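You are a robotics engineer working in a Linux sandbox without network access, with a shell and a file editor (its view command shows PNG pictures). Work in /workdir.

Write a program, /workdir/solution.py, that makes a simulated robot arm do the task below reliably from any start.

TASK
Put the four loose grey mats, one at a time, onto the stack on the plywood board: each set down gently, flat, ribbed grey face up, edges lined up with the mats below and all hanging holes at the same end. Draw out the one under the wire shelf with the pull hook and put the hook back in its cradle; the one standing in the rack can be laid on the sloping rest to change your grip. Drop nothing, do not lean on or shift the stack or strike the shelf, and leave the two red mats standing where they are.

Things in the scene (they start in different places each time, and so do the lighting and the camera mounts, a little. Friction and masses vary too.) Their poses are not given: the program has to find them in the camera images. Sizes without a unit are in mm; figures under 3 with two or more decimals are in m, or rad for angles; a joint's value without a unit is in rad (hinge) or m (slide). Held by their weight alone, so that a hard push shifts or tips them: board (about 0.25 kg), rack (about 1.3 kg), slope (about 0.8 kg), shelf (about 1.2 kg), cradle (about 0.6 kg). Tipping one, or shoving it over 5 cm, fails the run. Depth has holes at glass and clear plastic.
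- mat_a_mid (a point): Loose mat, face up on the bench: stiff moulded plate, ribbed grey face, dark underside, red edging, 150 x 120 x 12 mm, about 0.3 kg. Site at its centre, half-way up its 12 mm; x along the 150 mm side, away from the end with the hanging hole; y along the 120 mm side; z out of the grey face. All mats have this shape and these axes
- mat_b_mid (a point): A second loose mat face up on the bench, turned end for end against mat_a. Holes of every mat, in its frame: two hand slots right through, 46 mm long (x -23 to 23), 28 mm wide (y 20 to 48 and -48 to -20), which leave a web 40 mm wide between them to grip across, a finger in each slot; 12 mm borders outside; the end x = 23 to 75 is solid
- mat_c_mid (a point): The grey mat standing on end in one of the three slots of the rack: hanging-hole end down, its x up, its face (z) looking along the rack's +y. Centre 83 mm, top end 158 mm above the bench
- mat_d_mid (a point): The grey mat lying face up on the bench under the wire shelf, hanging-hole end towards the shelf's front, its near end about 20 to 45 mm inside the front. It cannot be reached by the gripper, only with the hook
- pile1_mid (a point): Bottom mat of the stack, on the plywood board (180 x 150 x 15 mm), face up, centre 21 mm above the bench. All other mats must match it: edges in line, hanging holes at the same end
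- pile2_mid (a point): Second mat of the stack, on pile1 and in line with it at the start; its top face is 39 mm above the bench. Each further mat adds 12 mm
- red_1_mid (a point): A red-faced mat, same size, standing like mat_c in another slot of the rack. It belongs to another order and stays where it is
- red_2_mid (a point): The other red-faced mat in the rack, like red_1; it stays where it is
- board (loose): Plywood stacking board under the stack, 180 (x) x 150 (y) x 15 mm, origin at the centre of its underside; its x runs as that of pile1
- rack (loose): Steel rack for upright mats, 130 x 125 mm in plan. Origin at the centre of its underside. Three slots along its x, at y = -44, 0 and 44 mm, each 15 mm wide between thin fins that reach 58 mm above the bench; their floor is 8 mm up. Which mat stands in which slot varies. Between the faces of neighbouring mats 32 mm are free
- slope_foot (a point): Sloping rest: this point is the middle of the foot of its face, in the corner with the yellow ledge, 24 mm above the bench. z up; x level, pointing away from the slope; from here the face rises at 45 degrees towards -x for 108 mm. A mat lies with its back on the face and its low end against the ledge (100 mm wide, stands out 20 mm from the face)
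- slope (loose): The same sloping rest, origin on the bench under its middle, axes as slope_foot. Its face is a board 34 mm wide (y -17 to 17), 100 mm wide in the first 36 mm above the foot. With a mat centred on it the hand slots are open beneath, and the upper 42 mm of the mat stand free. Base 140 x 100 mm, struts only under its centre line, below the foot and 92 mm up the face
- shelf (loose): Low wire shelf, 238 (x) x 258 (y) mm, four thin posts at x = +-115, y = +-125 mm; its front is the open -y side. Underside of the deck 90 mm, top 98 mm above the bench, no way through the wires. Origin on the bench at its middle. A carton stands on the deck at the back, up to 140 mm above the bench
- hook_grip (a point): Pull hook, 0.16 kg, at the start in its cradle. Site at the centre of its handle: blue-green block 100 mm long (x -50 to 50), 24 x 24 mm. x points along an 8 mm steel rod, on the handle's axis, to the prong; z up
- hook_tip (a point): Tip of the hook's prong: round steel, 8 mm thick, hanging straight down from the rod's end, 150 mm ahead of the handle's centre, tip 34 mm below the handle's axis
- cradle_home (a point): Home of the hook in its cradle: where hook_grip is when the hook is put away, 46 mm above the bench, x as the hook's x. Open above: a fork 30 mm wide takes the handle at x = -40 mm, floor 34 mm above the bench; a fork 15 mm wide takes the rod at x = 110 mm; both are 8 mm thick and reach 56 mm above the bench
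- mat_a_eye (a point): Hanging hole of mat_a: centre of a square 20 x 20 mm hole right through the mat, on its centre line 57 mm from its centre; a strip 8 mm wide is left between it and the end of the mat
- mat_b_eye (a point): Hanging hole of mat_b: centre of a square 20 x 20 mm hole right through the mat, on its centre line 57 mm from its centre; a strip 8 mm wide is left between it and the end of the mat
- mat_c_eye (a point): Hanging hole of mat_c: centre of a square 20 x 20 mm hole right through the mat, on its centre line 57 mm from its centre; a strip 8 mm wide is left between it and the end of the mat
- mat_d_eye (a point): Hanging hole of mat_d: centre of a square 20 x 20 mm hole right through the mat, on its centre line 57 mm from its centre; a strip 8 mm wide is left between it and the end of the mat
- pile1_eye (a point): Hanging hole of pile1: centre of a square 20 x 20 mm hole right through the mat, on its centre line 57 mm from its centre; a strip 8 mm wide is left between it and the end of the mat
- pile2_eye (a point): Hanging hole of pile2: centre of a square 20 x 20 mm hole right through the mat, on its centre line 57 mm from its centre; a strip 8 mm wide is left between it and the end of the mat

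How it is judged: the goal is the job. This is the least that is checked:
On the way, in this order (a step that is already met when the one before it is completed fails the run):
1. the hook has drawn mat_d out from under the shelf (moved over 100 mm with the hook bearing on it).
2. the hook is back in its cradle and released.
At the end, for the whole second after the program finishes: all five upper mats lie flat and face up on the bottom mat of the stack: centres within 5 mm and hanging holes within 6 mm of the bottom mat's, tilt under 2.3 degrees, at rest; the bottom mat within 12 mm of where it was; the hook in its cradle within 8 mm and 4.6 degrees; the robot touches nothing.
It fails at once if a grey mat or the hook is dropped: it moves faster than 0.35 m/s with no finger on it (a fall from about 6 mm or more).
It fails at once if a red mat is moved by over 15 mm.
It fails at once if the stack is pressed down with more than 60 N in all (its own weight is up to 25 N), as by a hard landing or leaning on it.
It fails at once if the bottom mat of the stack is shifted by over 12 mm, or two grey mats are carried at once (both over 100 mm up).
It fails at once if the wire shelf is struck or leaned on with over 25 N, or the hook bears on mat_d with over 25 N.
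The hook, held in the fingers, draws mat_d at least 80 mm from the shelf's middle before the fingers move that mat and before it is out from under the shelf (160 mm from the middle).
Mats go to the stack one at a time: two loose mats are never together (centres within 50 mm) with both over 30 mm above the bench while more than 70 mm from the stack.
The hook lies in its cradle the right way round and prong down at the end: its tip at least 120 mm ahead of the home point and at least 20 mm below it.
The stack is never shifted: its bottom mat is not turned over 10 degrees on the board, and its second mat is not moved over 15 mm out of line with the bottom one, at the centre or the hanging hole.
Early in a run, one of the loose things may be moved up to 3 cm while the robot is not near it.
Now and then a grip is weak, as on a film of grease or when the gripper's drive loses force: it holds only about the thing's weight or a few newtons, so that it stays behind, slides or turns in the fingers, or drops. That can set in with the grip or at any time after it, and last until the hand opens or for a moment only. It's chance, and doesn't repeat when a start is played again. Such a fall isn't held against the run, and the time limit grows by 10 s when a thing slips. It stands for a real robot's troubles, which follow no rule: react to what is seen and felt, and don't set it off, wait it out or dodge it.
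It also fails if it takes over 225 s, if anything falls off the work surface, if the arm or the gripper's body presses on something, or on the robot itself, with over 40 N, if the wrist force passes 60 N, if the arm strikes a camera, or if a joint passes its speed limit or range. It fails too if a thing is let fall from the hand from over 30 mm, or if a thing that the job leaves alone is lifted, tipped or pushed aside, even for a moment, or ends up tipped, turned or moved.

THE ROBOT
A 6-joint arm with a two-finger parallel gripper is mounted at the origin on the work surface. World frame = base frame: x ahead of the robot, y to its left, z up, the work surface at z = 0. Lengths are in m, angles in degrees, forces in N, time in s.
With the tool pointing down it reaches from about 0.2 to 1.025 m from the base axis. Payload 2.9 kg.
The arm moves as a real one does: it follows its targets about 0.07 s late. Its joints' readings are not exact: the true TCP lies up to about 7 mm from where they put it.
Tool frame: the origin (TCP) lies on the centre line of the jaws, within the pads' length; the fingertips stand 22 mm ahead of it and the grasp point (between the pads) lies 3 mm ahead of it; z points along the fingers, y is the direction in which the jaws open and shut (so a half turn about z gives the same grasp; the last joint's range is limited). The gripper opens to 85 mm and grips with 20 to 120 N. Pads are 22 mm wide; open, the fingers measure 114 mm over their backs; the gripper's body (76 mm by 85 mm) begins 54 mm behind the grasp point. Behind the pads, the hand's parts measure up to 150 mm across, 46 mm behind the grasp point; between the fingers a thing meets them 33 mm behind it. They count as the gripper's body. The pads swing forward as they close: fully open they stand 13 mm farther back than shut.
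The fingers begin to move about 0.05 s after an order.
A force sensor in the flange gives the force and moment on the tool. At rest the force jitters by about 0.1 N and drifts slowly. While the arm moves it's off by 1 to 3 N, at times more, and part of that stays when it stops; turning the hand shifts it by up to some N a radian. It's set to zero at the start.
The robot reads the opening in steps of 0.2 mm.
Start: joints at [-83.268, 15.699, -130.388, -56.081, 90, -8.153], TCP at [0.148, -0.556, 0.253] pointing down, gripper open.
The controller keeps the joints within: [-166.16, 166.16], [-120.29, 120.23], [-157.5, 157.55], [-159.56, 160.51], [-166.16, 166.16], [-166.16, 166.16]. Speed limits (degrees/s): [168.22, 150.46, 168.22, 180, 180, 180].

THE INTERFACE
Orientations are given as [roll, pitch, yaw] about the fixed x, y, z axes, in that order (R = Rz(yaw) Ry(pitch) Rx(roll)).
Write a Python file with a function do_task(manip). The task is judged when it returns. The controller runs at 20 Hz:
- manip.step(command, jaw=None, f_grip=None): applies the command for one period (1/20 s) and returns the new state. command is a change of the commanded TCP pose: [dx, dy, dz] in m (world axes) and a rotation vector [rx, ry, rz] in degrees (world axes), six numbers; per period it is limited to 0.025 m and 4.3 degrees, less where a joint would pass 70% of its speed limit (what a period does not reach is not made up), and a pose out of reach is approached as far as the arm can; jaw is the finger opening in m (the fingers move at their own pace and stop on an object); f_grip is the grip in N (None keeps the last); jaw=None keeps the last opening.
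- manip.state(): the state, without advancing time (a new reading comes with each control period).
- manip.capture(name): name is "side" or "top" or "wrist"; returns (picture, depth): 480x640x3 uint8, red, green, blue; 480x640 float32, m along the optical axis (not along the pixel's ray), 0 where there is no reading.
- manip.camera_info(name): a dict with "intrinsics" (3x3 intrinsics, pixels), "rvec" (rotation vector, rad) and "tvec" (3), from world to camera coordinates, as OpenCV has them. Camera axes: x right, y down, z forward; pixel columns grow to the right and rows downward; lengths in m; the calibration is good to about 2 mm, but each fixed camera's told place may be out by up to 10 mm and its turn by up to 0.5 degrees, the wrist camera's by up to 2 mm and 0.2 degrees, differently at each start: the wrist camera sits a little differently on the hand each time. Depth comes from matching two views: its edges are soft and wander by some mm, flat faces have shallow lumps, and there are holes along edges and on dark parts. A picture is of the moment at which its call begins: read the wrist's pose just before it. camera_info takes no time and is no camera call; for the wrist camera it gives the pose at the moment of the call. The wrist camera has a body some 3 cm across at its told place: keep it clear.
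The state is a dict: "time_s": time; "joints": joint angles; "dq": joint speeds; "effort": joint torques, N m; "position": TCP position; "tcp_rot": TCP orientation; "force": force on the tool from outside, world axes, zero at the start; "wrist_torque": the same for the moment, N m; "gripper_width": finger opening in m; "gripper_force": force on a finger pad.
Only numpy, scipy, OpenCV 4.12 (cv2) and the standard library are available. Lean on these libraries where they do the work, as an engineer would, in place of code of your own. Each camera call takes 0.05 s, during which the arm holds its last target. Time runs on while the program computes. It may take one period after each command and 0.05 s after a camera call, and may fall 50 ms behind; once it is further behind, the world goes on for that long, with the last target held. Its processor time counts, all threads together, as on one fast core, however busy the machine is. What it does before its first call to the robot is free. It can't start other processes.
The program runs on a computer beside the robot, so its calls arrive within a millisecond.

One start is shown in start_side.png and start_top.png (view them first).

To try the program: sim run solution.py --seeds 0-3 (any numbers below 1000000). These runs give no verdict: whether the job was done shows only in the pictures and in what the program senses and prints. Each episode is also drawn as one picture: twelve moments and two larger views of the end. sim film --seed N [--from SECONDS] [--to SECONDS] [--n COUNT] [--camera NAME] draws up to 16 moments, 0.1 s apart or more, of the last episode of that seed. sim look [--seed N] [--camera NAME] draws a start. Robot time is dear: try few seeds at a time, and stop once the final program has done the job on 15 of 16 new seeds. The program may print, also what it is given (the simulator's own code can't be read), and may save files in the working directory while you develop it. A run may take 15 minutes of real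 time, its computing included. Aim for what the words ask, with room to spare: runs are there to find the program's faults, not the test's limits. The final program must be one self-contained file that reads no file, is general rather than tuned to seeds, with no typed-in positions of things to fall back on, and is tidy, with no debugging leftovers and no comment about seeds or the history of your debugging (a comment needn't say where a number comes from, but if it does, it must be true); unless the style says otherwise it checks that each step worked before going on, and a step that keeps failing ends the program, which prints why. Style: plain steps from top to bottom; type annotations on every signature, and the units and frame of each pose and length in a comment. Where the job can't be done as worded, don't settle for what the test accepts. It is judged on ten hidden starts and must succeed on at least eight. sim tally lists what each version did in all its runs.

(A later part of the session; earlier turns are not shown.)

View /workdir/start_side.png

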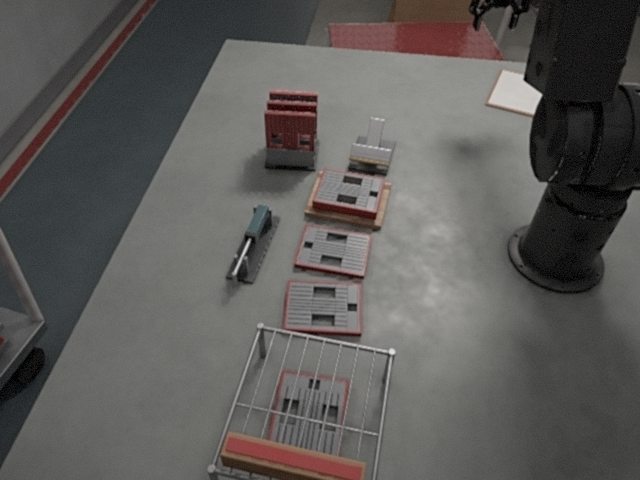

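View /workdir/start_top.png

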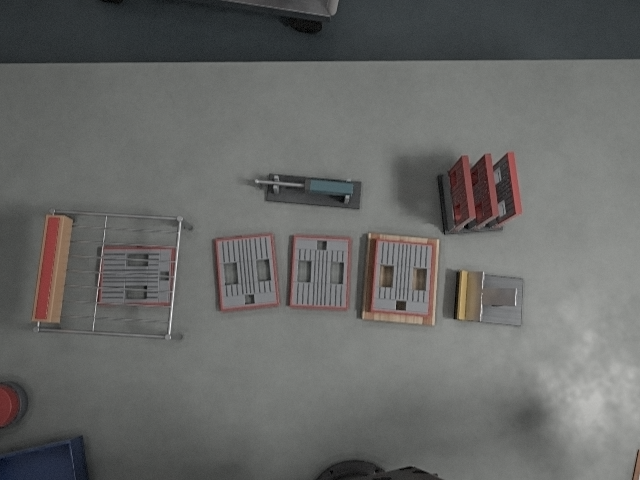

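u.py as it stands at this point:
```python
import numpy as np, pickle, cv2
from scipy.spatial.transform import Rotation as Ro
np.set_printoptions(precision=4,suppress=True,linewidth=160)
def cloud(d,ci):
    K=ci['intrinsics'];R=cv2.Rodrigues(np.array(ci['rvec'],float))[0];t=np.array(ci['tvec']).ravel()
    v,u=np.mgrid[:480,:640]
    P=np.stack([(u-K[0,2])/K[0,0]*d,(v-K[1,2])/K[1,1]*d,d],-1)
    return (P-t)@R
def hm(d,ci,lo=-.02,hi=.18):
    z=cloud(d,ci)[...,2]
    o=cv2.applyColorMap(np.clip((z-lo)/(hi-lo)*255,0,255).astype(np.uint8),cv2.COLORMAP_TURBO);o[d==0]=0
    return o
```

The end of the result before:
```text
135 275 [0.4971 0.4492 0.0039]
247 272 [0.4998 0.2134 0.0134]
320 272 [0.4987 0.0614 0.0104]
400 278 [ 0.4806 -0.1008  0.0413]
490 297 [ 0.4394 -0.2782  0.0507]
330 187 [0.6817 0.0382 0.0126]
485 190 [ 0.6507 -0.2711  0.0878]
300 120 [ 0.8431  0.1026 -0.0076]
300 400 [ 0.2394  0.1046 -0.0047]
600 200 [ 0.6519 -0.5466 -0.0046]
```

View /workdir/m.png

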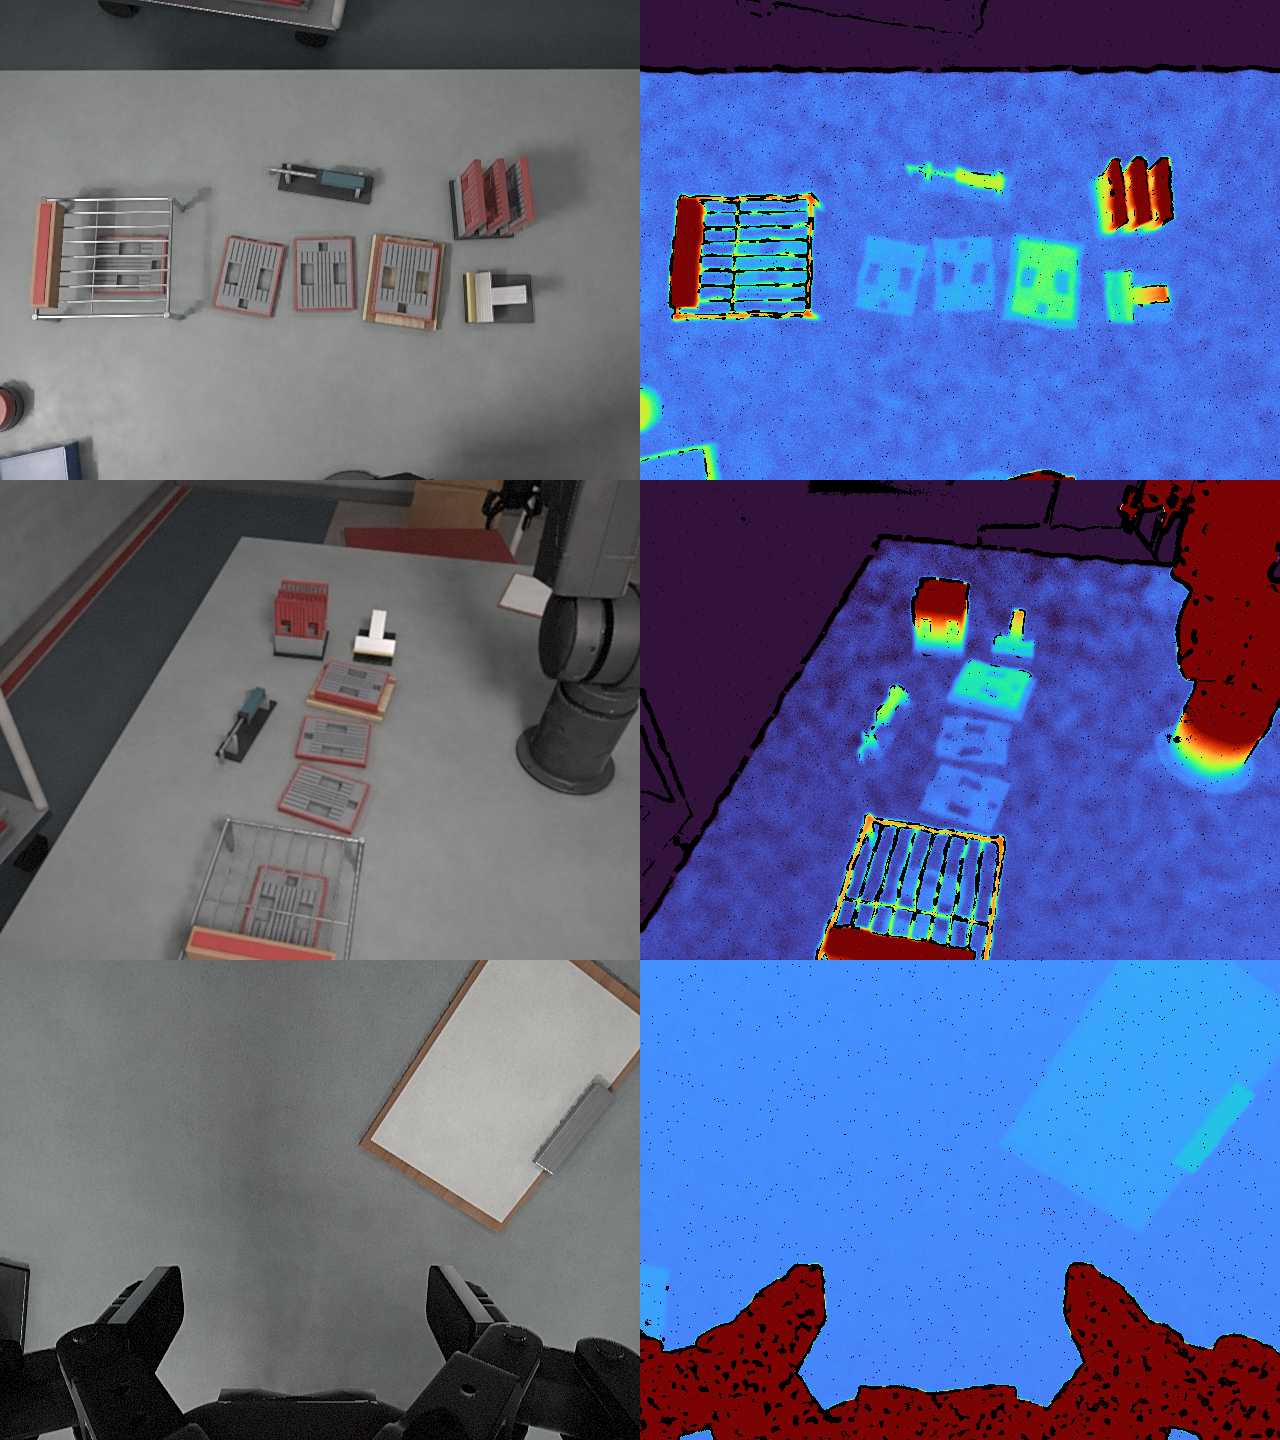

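```bash
cd /workdir; cat > p1.py <<'E'
import numpy as np, pickle, cv2
from scipy.spatial.transform import Rotation as Ro
np.set_printoptions(precision=4,suppress=True)
def down(yaw,pitch=0): return Ro.from_euler('z',yaw,degrees=True)*Ro.from_euler('x',180,degrees=True)*Ro.from_euler('y',pitch,degrees=True)
def do_task(m):
    s=m.state(); cp=np.array(s['position']); cr=Ro.from_euler('xyz',s['tcp_rot'],degrees=True)
    log=[];shots=[]
    def mv(p,r):
        nonlocal cp,cr
        p=np.array(p);dp=p-cp;dr=(r*cr.inv()).as_rotvec(degrees=True)
        T=max(np.linalg.norm(dp)/.35*1.875,np.linalg.norm(dr)/75*1.875,.6);n=int(T*20)+1
        t=np.linspace(0,1,n+1);u=10*t**3-15*t**4+6*t**5
        for k,du in enumerate(np.diff(u)):
            s=m.step(np.r_[dp*du,dr*du]);log.append((s,cp+dp*u[k+1]))
        cp,cr=p,r
        for k in range(8):
            s=m.step(np.zeros(6));log.append((s,cp))
        print(s['time_s'],(s['position']-cp)*1e3,(Ro.from_euler('xyz',s['tcp_rot'],degrees=True)*cr.inv()).as_rotvec(degrees=True),s['joints'],s['force'])
        ci=m.camera_info('wrist');im,d=m.capture('wrist');shots.append((im,d,ci,s))
    mv([.44,-.28,.25],down(-40))
    mv([.44,-.28,.16],down(0))
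    mv([.66,-.20,.26],down(0))
    mv([.66,-.2,.26],down(90))
    mv([.68,.06,.20],down(90))
    mv([.48,-.1,.16],down(0))
    mv([.48,.06,.14],down(0))
    mv([.49,.06,.06],down(0))
    mv([.48,.2,.14],down(0))
    mv([.5,.25,.17],down(90,25))
    mv([.5,.40,.2],down(90))
    mv([.5,.06,.14],down(90))
    pickle.dump((log,shots),open('d/p1.pkl','wb'))
E
sim run p1.py --seeds 0; python3 -c "
from u import *
log,sh=pickle.load(open('d/p1.pkl','rb'))
for k in range(2):
  r=[np.hstack([np.hstack([s[0][...,::-1],hm(s[1],s[2],-.01,.1)]) for s in sh[k*6+i*2:k*6+i*2+2]]) for i in range(3)]
  cv2.imwrite(f'm{k}.png',np.vstack(r))
"
```

View /workdir/m0.png

View /workdir/m1.png

```text
seed 0: ran (24.8 s)
  peaks (forces smoothed over 0.04 s; joint_speed as a share of its limit): {'wrist_N': 1.77, 'joint_speed': 0.41}
  printed:
    2.6 [-0.027  -0.4054  0.8192] [-0.0715 -0.0811 -0.0016] [ -41.4997   11.0657 -138.3873  -59.561    90.0002   -1.498 ] [-5.3536 -0.485  -0.0184]
    4.1 [-0.2646 -0.1995 -1.6444] [ 0.1208  0.1367 -0.048 ] [ -41.4999   28.0388 -142.5924  -80.4487   90.      -41.452 ] [-8.9221 -4.5836  0.1771]
    5.95 [-0.6903  0.4447 -0.0285] [0.0025 0.0044 0.064 ] [ -23.6363   25.3299 -112.2386  -47.5635   90.0005  -23.7002] [-8.666  -4.4827 -0.0807]
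    8.65 [0.4286 0.2473 0.5867] [ 0.0702 -0.0294  0.0393] [ -23.6365   25.3698 -112.0287  -47.3972   90.076  -113.6757] [ -5.1926 -15.5167  -0.0128]
    10.55 [-0.4493 -0.2258 -0.1321] [0.0789 0.0676 0.0086] [  -1.8596   31.2751 -115.8467  -57.0516   90.0766  -91.8682] [ -5.0026 -15.3118  -0.4011]
    13.25 [0.6116 0.0254 0.7423] [ 0.0293 -0.1344  0.0313] [ -21.3421   26.88   -147.5049  -84.4994   90.0762  -21.3733] [-8.4453 -4.4628  0.3406]
    14.6 [-0.723  -0.5668 -0.4692] [ 0.0004  0.071  -0.039 ] [  -2.6477   31.6664 -149.0906  -90.686    89.9971   -2.6087] [-9.1045 -4.2632 -0.0365]
    15.7 [ 0.9224 -0.8859  0.797 ] [-0.0099 -0.1564 -0.0972] [  -2.6219   49.8714 -146.5617 -106.5898   89.9971   -2.5248] [-8.7844 -4.2115 -0.168 ]
    17.05 [-0.179   0.4824  1.581 ] [-0.0203 -0.1926  0.1102] [  13.6834   31.7436 -143.3544  -85.2804   89.9348   13.5732] [-8.6335 -4.648   0.3238]
    19.85 [-0.0451 -0.409   0.1931] [ 0.0402  0.0142 -0.0164] [   9.1244   33.4371 -142.3272  -89.9948  114.703   -79.9293] [ -5.25   -14.0557  -3.4402]
    21.15 [ 0.8685 -0.0086  2.6367] [ 0.22   -0.1678  0.0308] [  31.2715   27.9415 -122.7433  -60.9424   90.101   -58.759 ] [ -4.7093 -14.8373  -0.0405]
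    23.45 [ 0.0624 -0.3254  0.8736] [ 0.0648 -0.0473 -0.0071] [  -2.5379   31.5425 -145.8791  -87.466    90.0668  -92.5308] [ -5.2974 -14.9957   0.0267]
seed 0 drawn, picture: /workdir/pics/film_2_0.png
1 run
```

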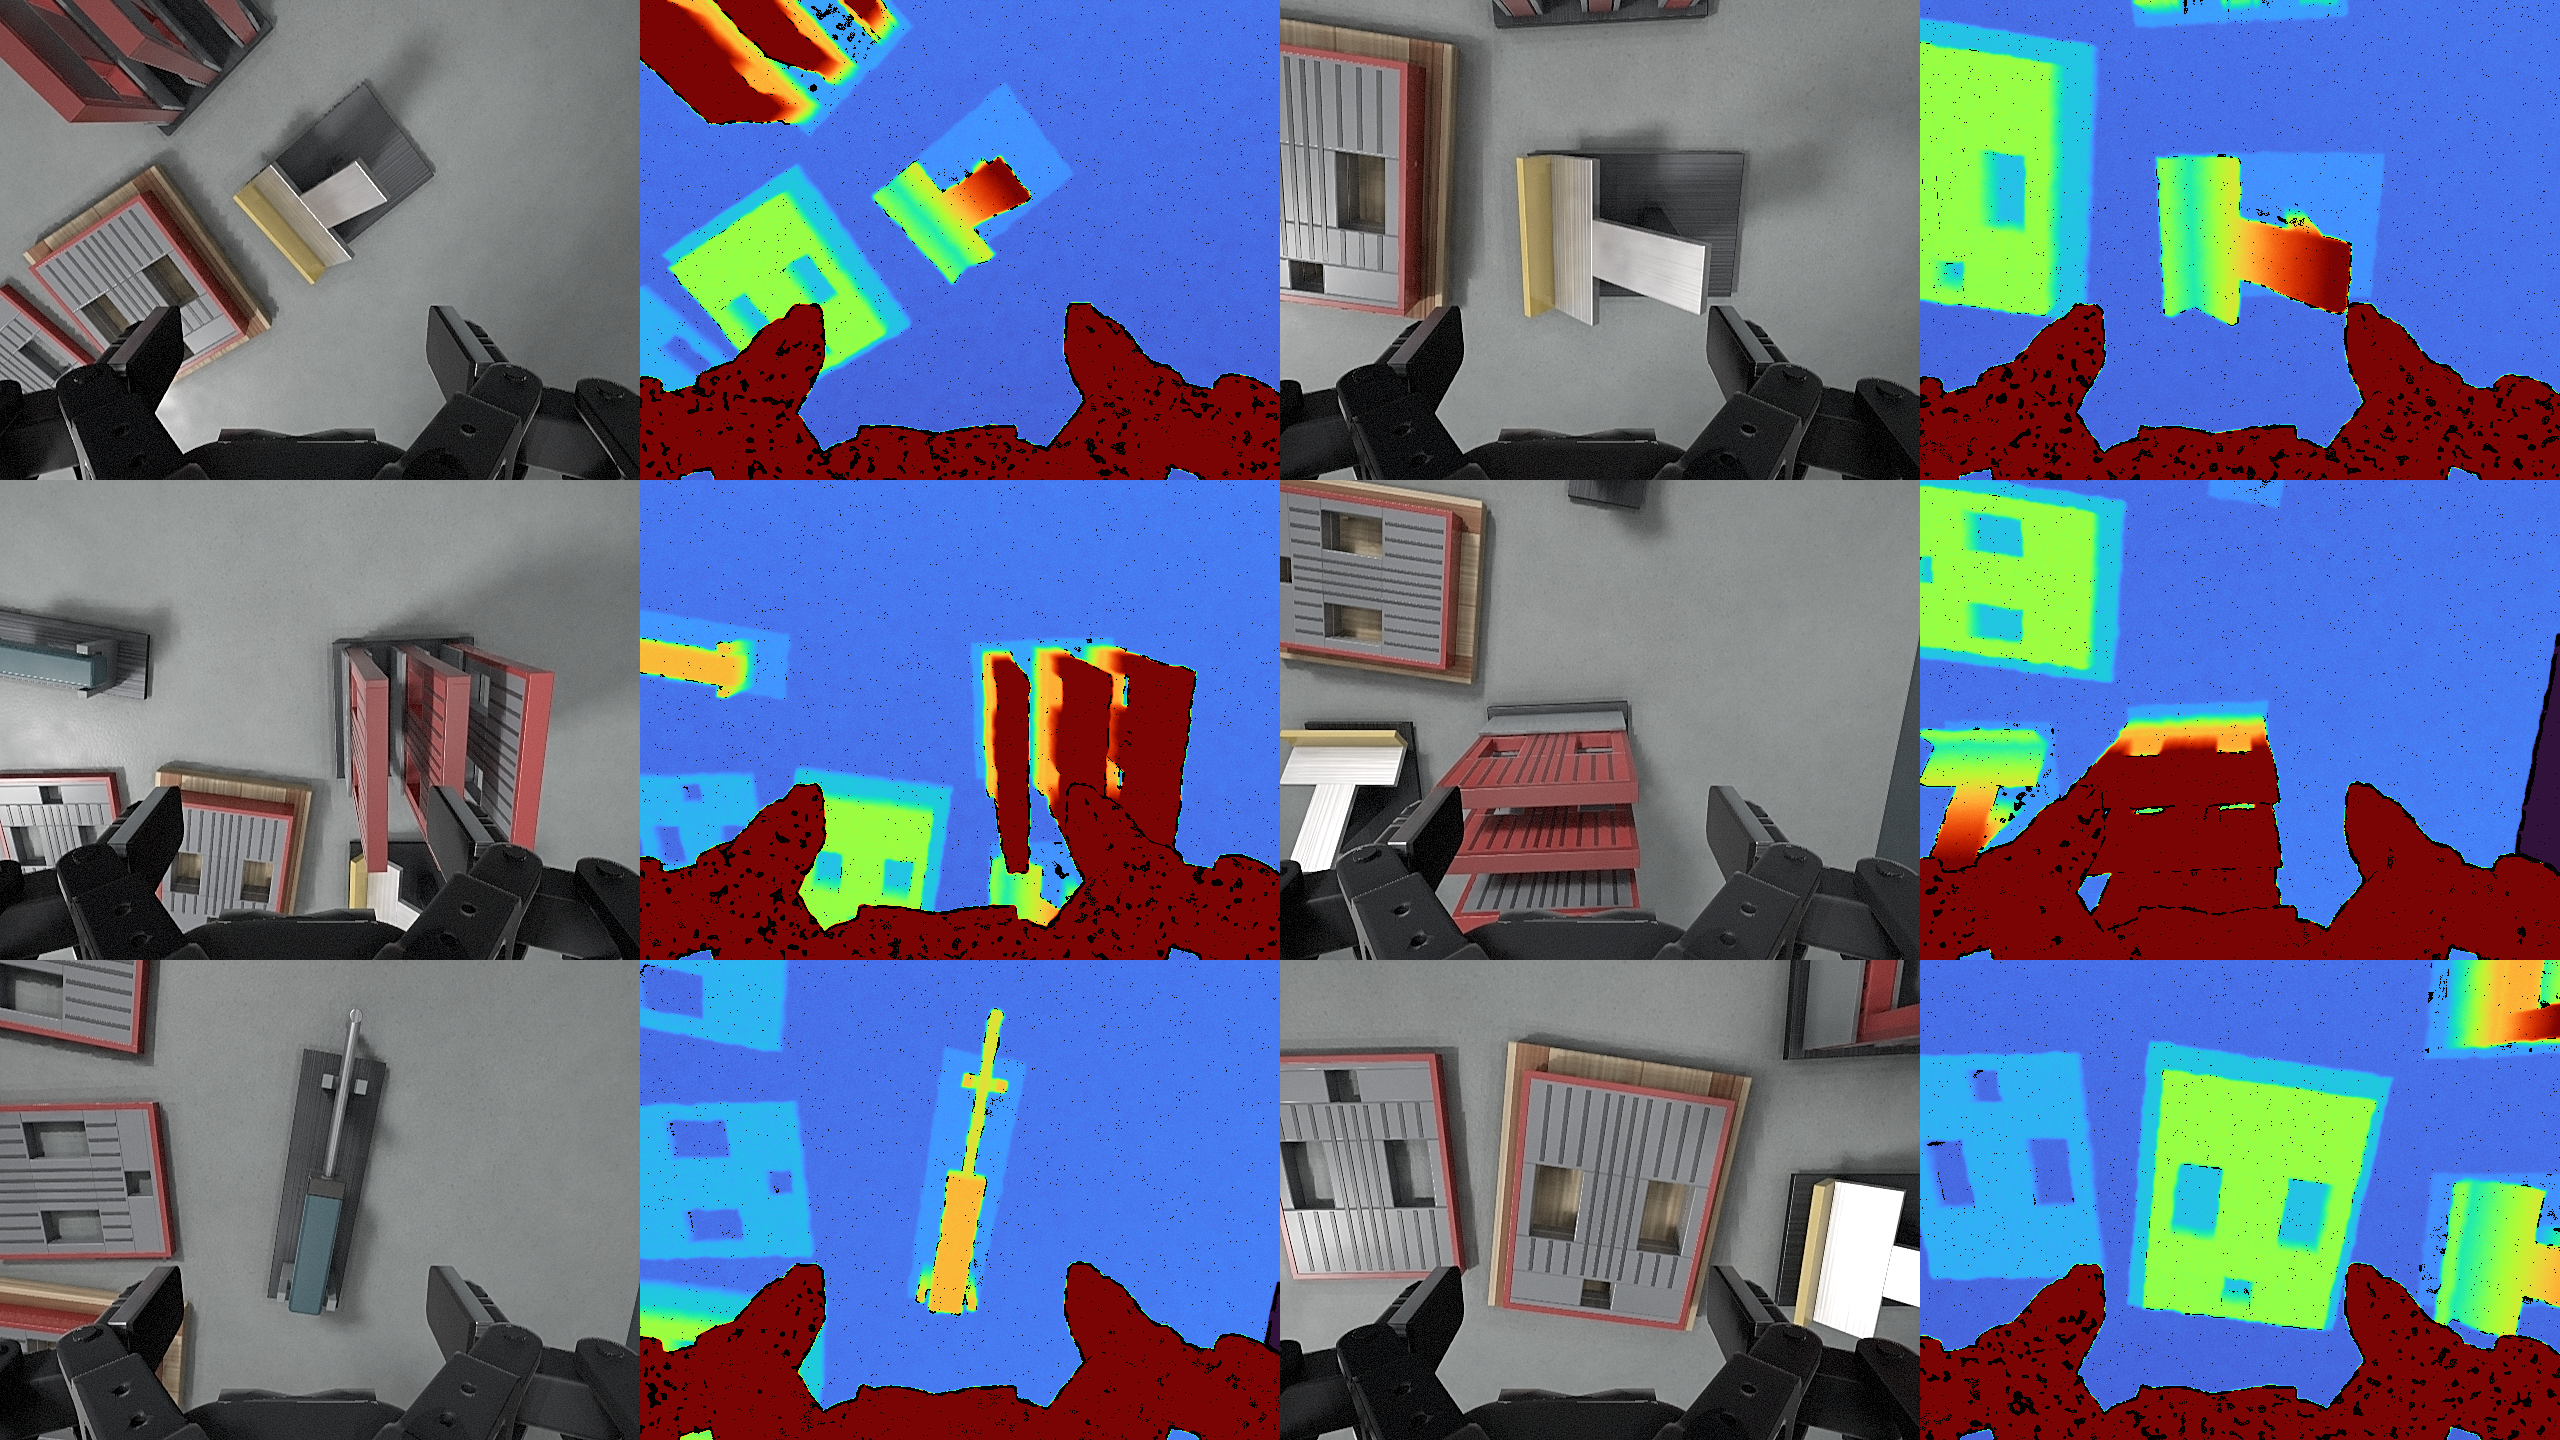

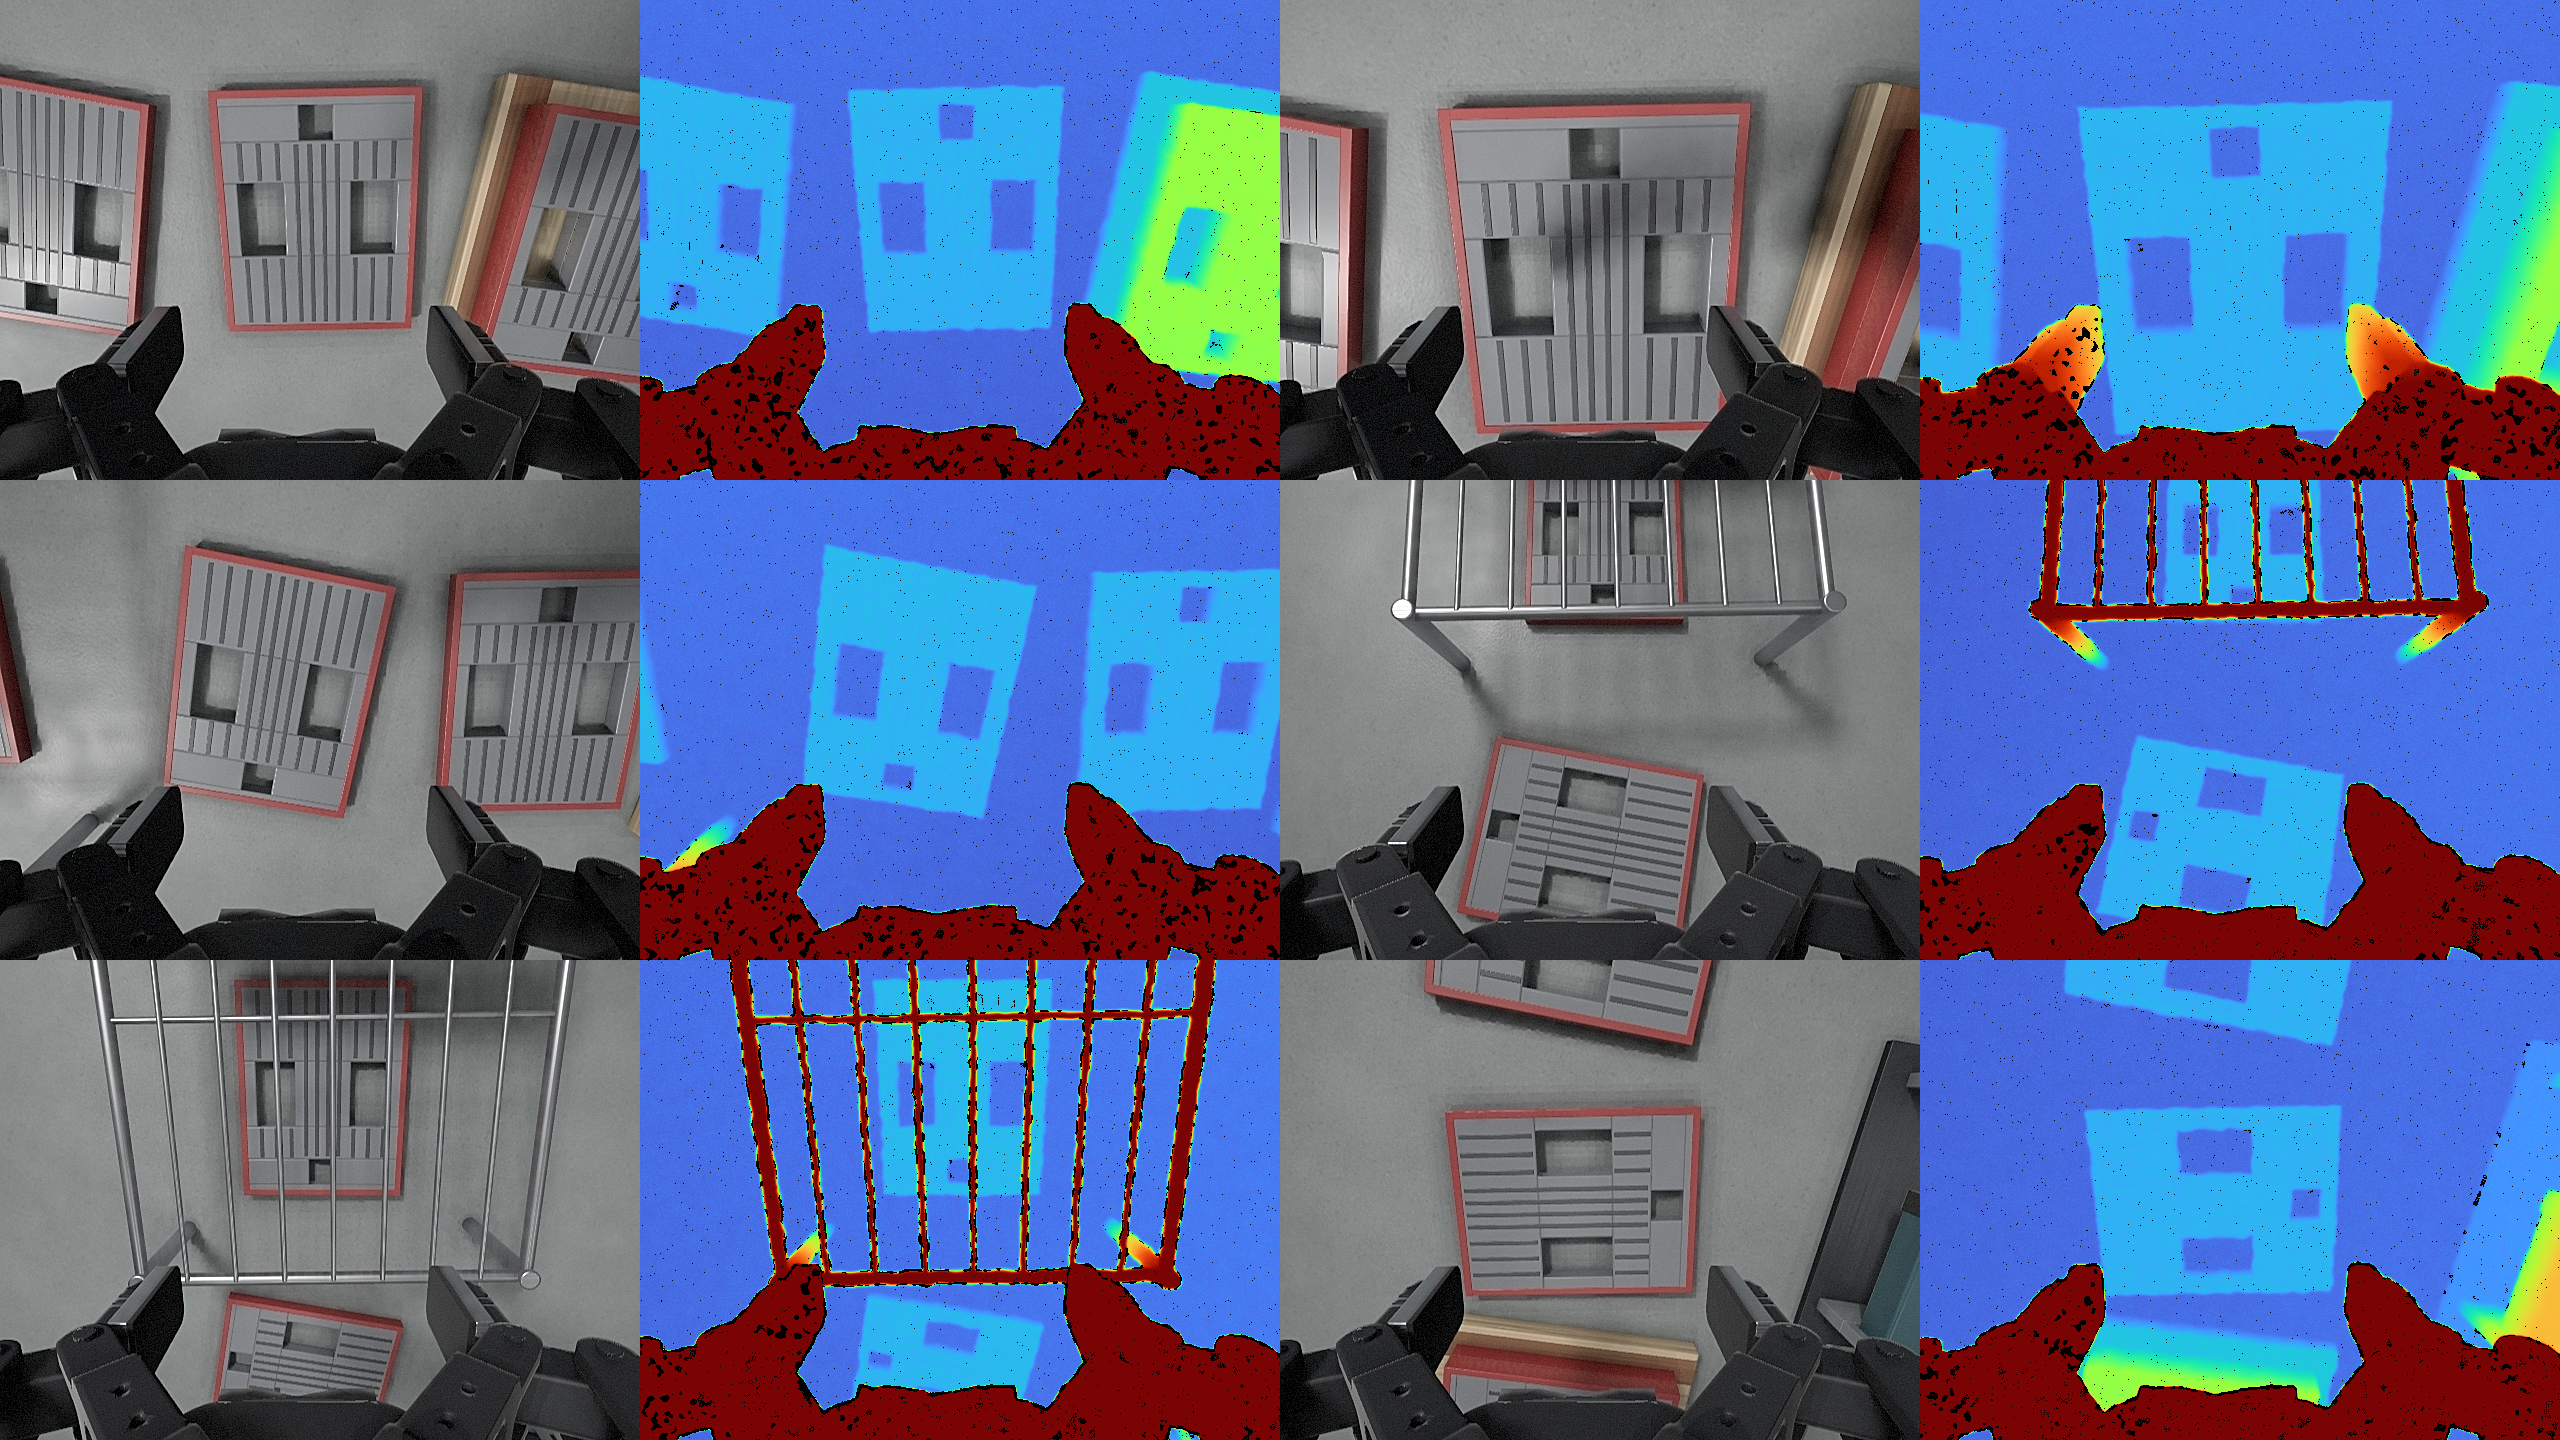

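```bash
cd /workdir; cat > a1.py <<'E'
from u import *
from scipy.optimize import least_squares
log,sh=pickle.load(open('d/p1.pkl','rb'))
for s,c in log[:0]+log[375:425]: print(round(s['time_s'],2),c,(s['position']-c)*1e3,s['force'])
def fk(q,p):
    d1,a2,a3,d4,d5,d6=p
    q=np.radians(q);r=a2*np.sin(q[:,1])+a3*np.sin(q[:,1]-q[:,2]);z=d1+a2*np.cos(q[:,1])+a3*np.cos(q[:,1]-q[:,2])
    return r,z
Q=np.array([s['joints'] for s,c in log]);P=np.array([s['position'] for s,c in log]);RR=Ro.from_euler('xyz',[s['tcp_rot'] for s,c in log],degrees=True).as_matrix()
def res(p):
    d1,a2,a3,d4,d5,d6=p
    q=np.radians(Q);r,z=fk(Q,p);a=q[:,1]-q[:,2]+q[:,3]
    r=r+d5*np.sin(a);z=z+d5*np.cos(a)
    X=np.stack([r*np.cos(q[:,0])-d4*np.sin(q[:,0]),r*np.sin(q[:,0])+d4*np.cos(q[:,0]),z],1)+d6*RR[:,:,2]
    return (X-P).ravel()
r=least_squares(res,[.15,.4,.4,.08,.1,.25]);print(r.x,np.abs(r.fun).max())
for im,d,ci,s in sh:
    X=cloud(d,ci)[d>0];X=X[abs(X[:,2])<.008];X=X[abs(X[:,2]-np.median(X[:,2]))<.003]
    c=X.mean(0);A=np.c_[X[:,:2]-c[:2],np.ones(len(X))];w=np.linalg.lstsq(A,X[:,2],rcond=None)[0]
    R=cv2.Rodrigues(np.array(ci['rvec'],float))[0]; cc=-R.T@np.array(ci['tvec']).ravel();Rt=Ro.from_euler('xyz',s['tcp_rot'],degrees=True).as_matrix()
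    print(s['position'],np.degrees(w[:2]),w[2]*1e3,(A@w-X[:,2]).std()*1e3,Rt.T@(cc-s['position'])*1e3)
def ortho(sh,c,z,res=.00025,n=400):
    im,d,ci,s=sh
    g=(np.mgrid[-n:n,-n:n]*res).transpose(1,2,0);X=np.concatenate([np.array(c)-g,np.full((2*n,2*n,1),z)],-1)
    uv=cv2.projectPoints(X.reshape(-1,3),ci['rvec'],ci['tvec'],ci['intrinsics'],None)[0].reshape(2*n,2*n,2).astype(np.float32)
    return cv2.remap(im[...,::-1],uv,None,cv2.INTER_CUBIC),cv2.remap(hm(d,ci,z-.015,z+.005),uv,None,cv2.INTER_NEAREST)
cv2.imwrite('m.png',np.vstack([np.hstack(ortho(sh[7],[.497,.055],.012)),np.hstack(ortho(sh[5],[.48,-.11],.039))]))
E
python3 a1.py
```

View /workdir/m.png

View /workdir/pics/film_2_0.png

```text
19.25 [0.4999 0.2497 0.1698] [-1.4876 -1.9353 -5.3781] [ -5.7175 -14.2145  -3.2256]
19.3 [0.5    0.2499 0.1699] [-1.4419 -1.5846 -4.9489] [ -6.0628 -14.3853  -3.583 ]
19.35 [0.5  0.25 0.17] [-1.2227 -1.2841 -4.1069] [ -5.5192 -14.6261  -4.1555]
19.4 [0.5  0.25 0.17] [-0.9026 -1.039  -3.0437] [ -5.5161 -14.8392  -3.8747]
19.45 [0.5  0.25 0.17] [-0.6107 -0.8341 -2.024 ] [ -5.4399 -13.9719  -3.1287]
19.5 [0.5  0.25 0.17] [-0.4086 -0.7018 -1.2291] [ -5.2124 -14.0567  -3.2828]
19.55 [0.5  0.25 0.17] [-0.3016 -0.6214 -0.7065] [ -5.07   -14.1225  -3.7181]
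19.6 [0.5  0.25 0.17] [-0.2515 -0.5678 -0.3918] [ -4.6979 -13.8043  -3.3323]
19.65 [0.5  0.25 0.17] [-0.2129 -0.5225 -0.2033] [ -5.0061 -13.8638  -3.2073]
19.7 [0.5  0.25 0.17] [-0.1717 -0.4851 -0.0747] [ -4.8719 -13.9548  -3.8126]
19.75 [0.5  0.25 0.17] [-0.1215 -0.4572  0.0269] [ -5.1613 -14.0921  -3.4499]
19.8 [0.5  0.25 0.17] [-0.083  -0.4281  0.1145] [ -4.9895 -13.502   -3.2148]
19.85 [0.5  0.25 0.17] [-0.0451 -0.409   0.1931] [ -5.25   -14.0557  -3.4402]
19.95 [0.5    0.2503 0.1701] [ 0.0007 -0.6608  0.2571] [ -5.3375 -14.1665  -3.1764]
20.0 [0.5    0.252  0.1704] [ 0.0687 -2.4054 -0.0462] [ -5.153  -13.9008  -3.3381]
20.05 [0.5    0.2562 0.1712] [ 0.2767 -6.1217 -0.6988] [ -5.3892 -15.2485  -3.8682]
20.1 [0.5    0.2633 0.1727] [  0.3228 -11.2321  -2.0889] [ -5.0576 -16.5764  -3.415 ]
20.15 [0.5    0.2733 0.1747] [  0.2718 -17.0104  -4.0852] [ -4.6692 -17.4935  -2.8522]
20.2 [0.5    0.286  0.1772] [  0.0561 -21.7043  -5.7689] [ -5.1912 -16.8218  -2.7695]
20.25 [0.5    0.3007 0.1801] [ -0.1714 -25.2779  -7.1014] [ -5.4236 -16.2227  -3.0187]
20.3 [0.5    0.3167 0.1833] [ -0.3098 -27.5396  -7.8894] [ -5.028  -15.4742  -2.1952]
20.35 [0.5    0.3333 0.1867] [ -0.3185 -28.1765  -7.8751] [ -5.678  -15.6974  -2.5919]
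20.4 [0.5    0.3493 0.1899] [ -0.157  -27.1053  -6.9594] [ -5.4723 -15.203   -1.4707]
20.45 [0.5    0.364  0.1928] [  0.1935 -24.4302  -5.2223] [ -5.8969 -14.0598  -1.6193]
20.5 [0.5    0.3767 0.1953] [  0.7042 -20.3998  -2.9242] [ -5.9079 -14.8806  -1.1882]
20.55 [0.5    0.3867 0.1973] [  1.3189 -15.4023  -0.4321] [ -5.3716 -14.5182  -0.8487]
20.6 [0.5    0.3938 0.1988] [ 1.9511 -9.9618  1.8704] [ -4.0929 -14.1497  -0.2489]
20.65 [0.5    0.398  0.1996] [ 2.4964 -4.7346  3.6401] [ -4.7237 -14.0448  -0.1143]
20.7 [0.5    0.3997 0.1999] [ 2.8495 -0.4309  4.7876] [ -4.5167 -13.6892  -0.6054]
20.75 [0.5 0.4 0.2] [2.9504 2.1165 5.3549] [ -5.2549 -14.2271   0.2299]
20.8 [0.5 0.4 0.2] [2.6312 2.1005 4.8607] [ -5.9822 -15.6337  -0.8964]
20.85 [0.5 0.4 0.2] [2.653  1.7037 4.6292] [ -5.4105 -15.7406  -0.0099]
20.9 [0.5 0.4 0.2] [2.7059 1.5538 4.592 ] [ -4.8346 -15.3867  -0.0947]
20.95 [0.5 0.4 0.2] [2.4585 1.2686 4.2994] [ -4.9985 -15.0726   0.1617]
21.0 [0.5 0.4 0.2] [1.9573 0.8546 3.7641] [ -5.3472 -15.3015   0.1769]
21.05 [0.5 0.4 0.2] [1.4444 0.4625 3.2364] [ -5.2116 -15.2238   0.0326]
21.1 [0.5 0.4 0.2] [1.0734 0.1663 2.8546] [ -5.0212 -14.9264   0.2996]
21.15 [0.5 0.4 0.2] [ 0.8685 -0.0086  2.6367] [ -4.7093 -14.8373  -0.0405]
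21.25 [0.5    0.3999 0.2   ] [ 0.7753 -0.0783  2.527 ] [ -4.8696 -15.0003   0.0422]
21.3 [0.5    0.3995 0.1999] [0.7378 0.3048 2.5577] [ -4.9137 -14.4648   0.1769]
21.35 [0.5    0.3984 0.1997] [0.5425 1.2647 2.5628] [ -4.8249 -15.0866   0.4675]
21.4 [0.5    0.3964 0.1994] [-0.0444  2.9004  2.3543] [ -4.5728 -13.9498   0.4928]
21.45 [0.5    0.3932 0.1988] [-0.8899  4.7182  1.7072] [ -4.9304 -14.2175   0.4002]
21.5 [0.5    0.3888 0.198 ] [-1.516   6.4766  0.9417] [ -5.0989 -14.0883  -0.3817]
21.55 [0.5   0.383 0.197] [-1.4966  8.3755  0.6312] [ -5.9792 -13.3474   0.4199]
21.6 [0.5    0.3758 0.1957] [-1.4084 10.1232  0.0681] [ -4.7247 -13.8927   0.5915]
21.65 [0.5    0.3672 0.1942] [-1.4573 11.6672 -0.9046] [ -5.1063 -12.9036   0.2995]
21.7 [0.5    0.3571 0.1924] [-1.5323 13.1077 -1.6053] [ -5.586  -14.5377  -0.2412]
21.75 [0.5    0.3458 0.1904] [-1.5622 14.6047 -1.6284] [ -5.0306 -12.6963  -0.0907]
21.8 [0.5    0.3331 0.1882] [-1.5625 16.1965 -1.215 ] [ -4.8475 -13.9821   0.1444]
[0.3215 0.458  0.3667 0.0815 0.2407 0.2049] 4.440892098500626e-16
[ 0.44   -0.2804  0.2508] [ 0.3226 -0.1911] 4.276131955451378 0.8088555716908548 [  69.8157    3.8903 -121.1464]
[ 0.4397 -0.2802  0.1584] [ 0.197  -0.1864] 4.648420491039039 0.7392709679368982 [  69.8169    3.8864 -121.1457]
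[ 0.6593 -0.1996  0.26  ] [ 0.267  -0.0887] 5.874555096671258 0.796059314585647 [  69.8174    3.8896 -121.1497]
[ 0.6604 -0.1998  0.2606] [ 0.157  -0.3167] 5.776473090691591 0.7866400437645119 [  69.8191    3.8897 -121.1519]
[0.6796 0.0598 0.1999] [ 0.2341 -0.1815] 5.865060272664162 0.7434928176391908 [  69.8182    3.8887 -121.1486]
[ 0.4806 -0.1     0.1607] [ 0.2905 -0.0808] 4.346748800542261 0.7886522133187347 [  69.8171    3.8877 -121.1493]
[0.4793 0.0594 0.1395] [0.3637 0.0486] 4.326424710984635 0.7682293154380103 [  69.8171    3.8893 -121.1477]
[0.4909 0.0591 0.0608] [0.2748 0.036 ] 4.688207913618813 0.7573784430622418 [  69.8182    3.8896 -121.1494]
[0.4798 0.2005 0.1416] [0.3776 0.1563] 4.664006667228022 0.7705224437756085 [  69.818     3.8896 -121.1507]
[0.5    0.2496 0.1702] [ 0.3088 -0.1041] 4.223349666629156 0.7456422864351688 [  69.8181    3.8886 -121.1485]
[0.5009 0.4    0.2026] [0.2547 0.0618] 5.436191931113282 0.7641842981774822 [  69.8179    3.8895 -121.1505]
[0.5001 0.0597 0.1409] [ 0.266  -0.2101] 4.099511136423572 0.7333348916404352 [  69.816     3.8899 -121.151 ]
```

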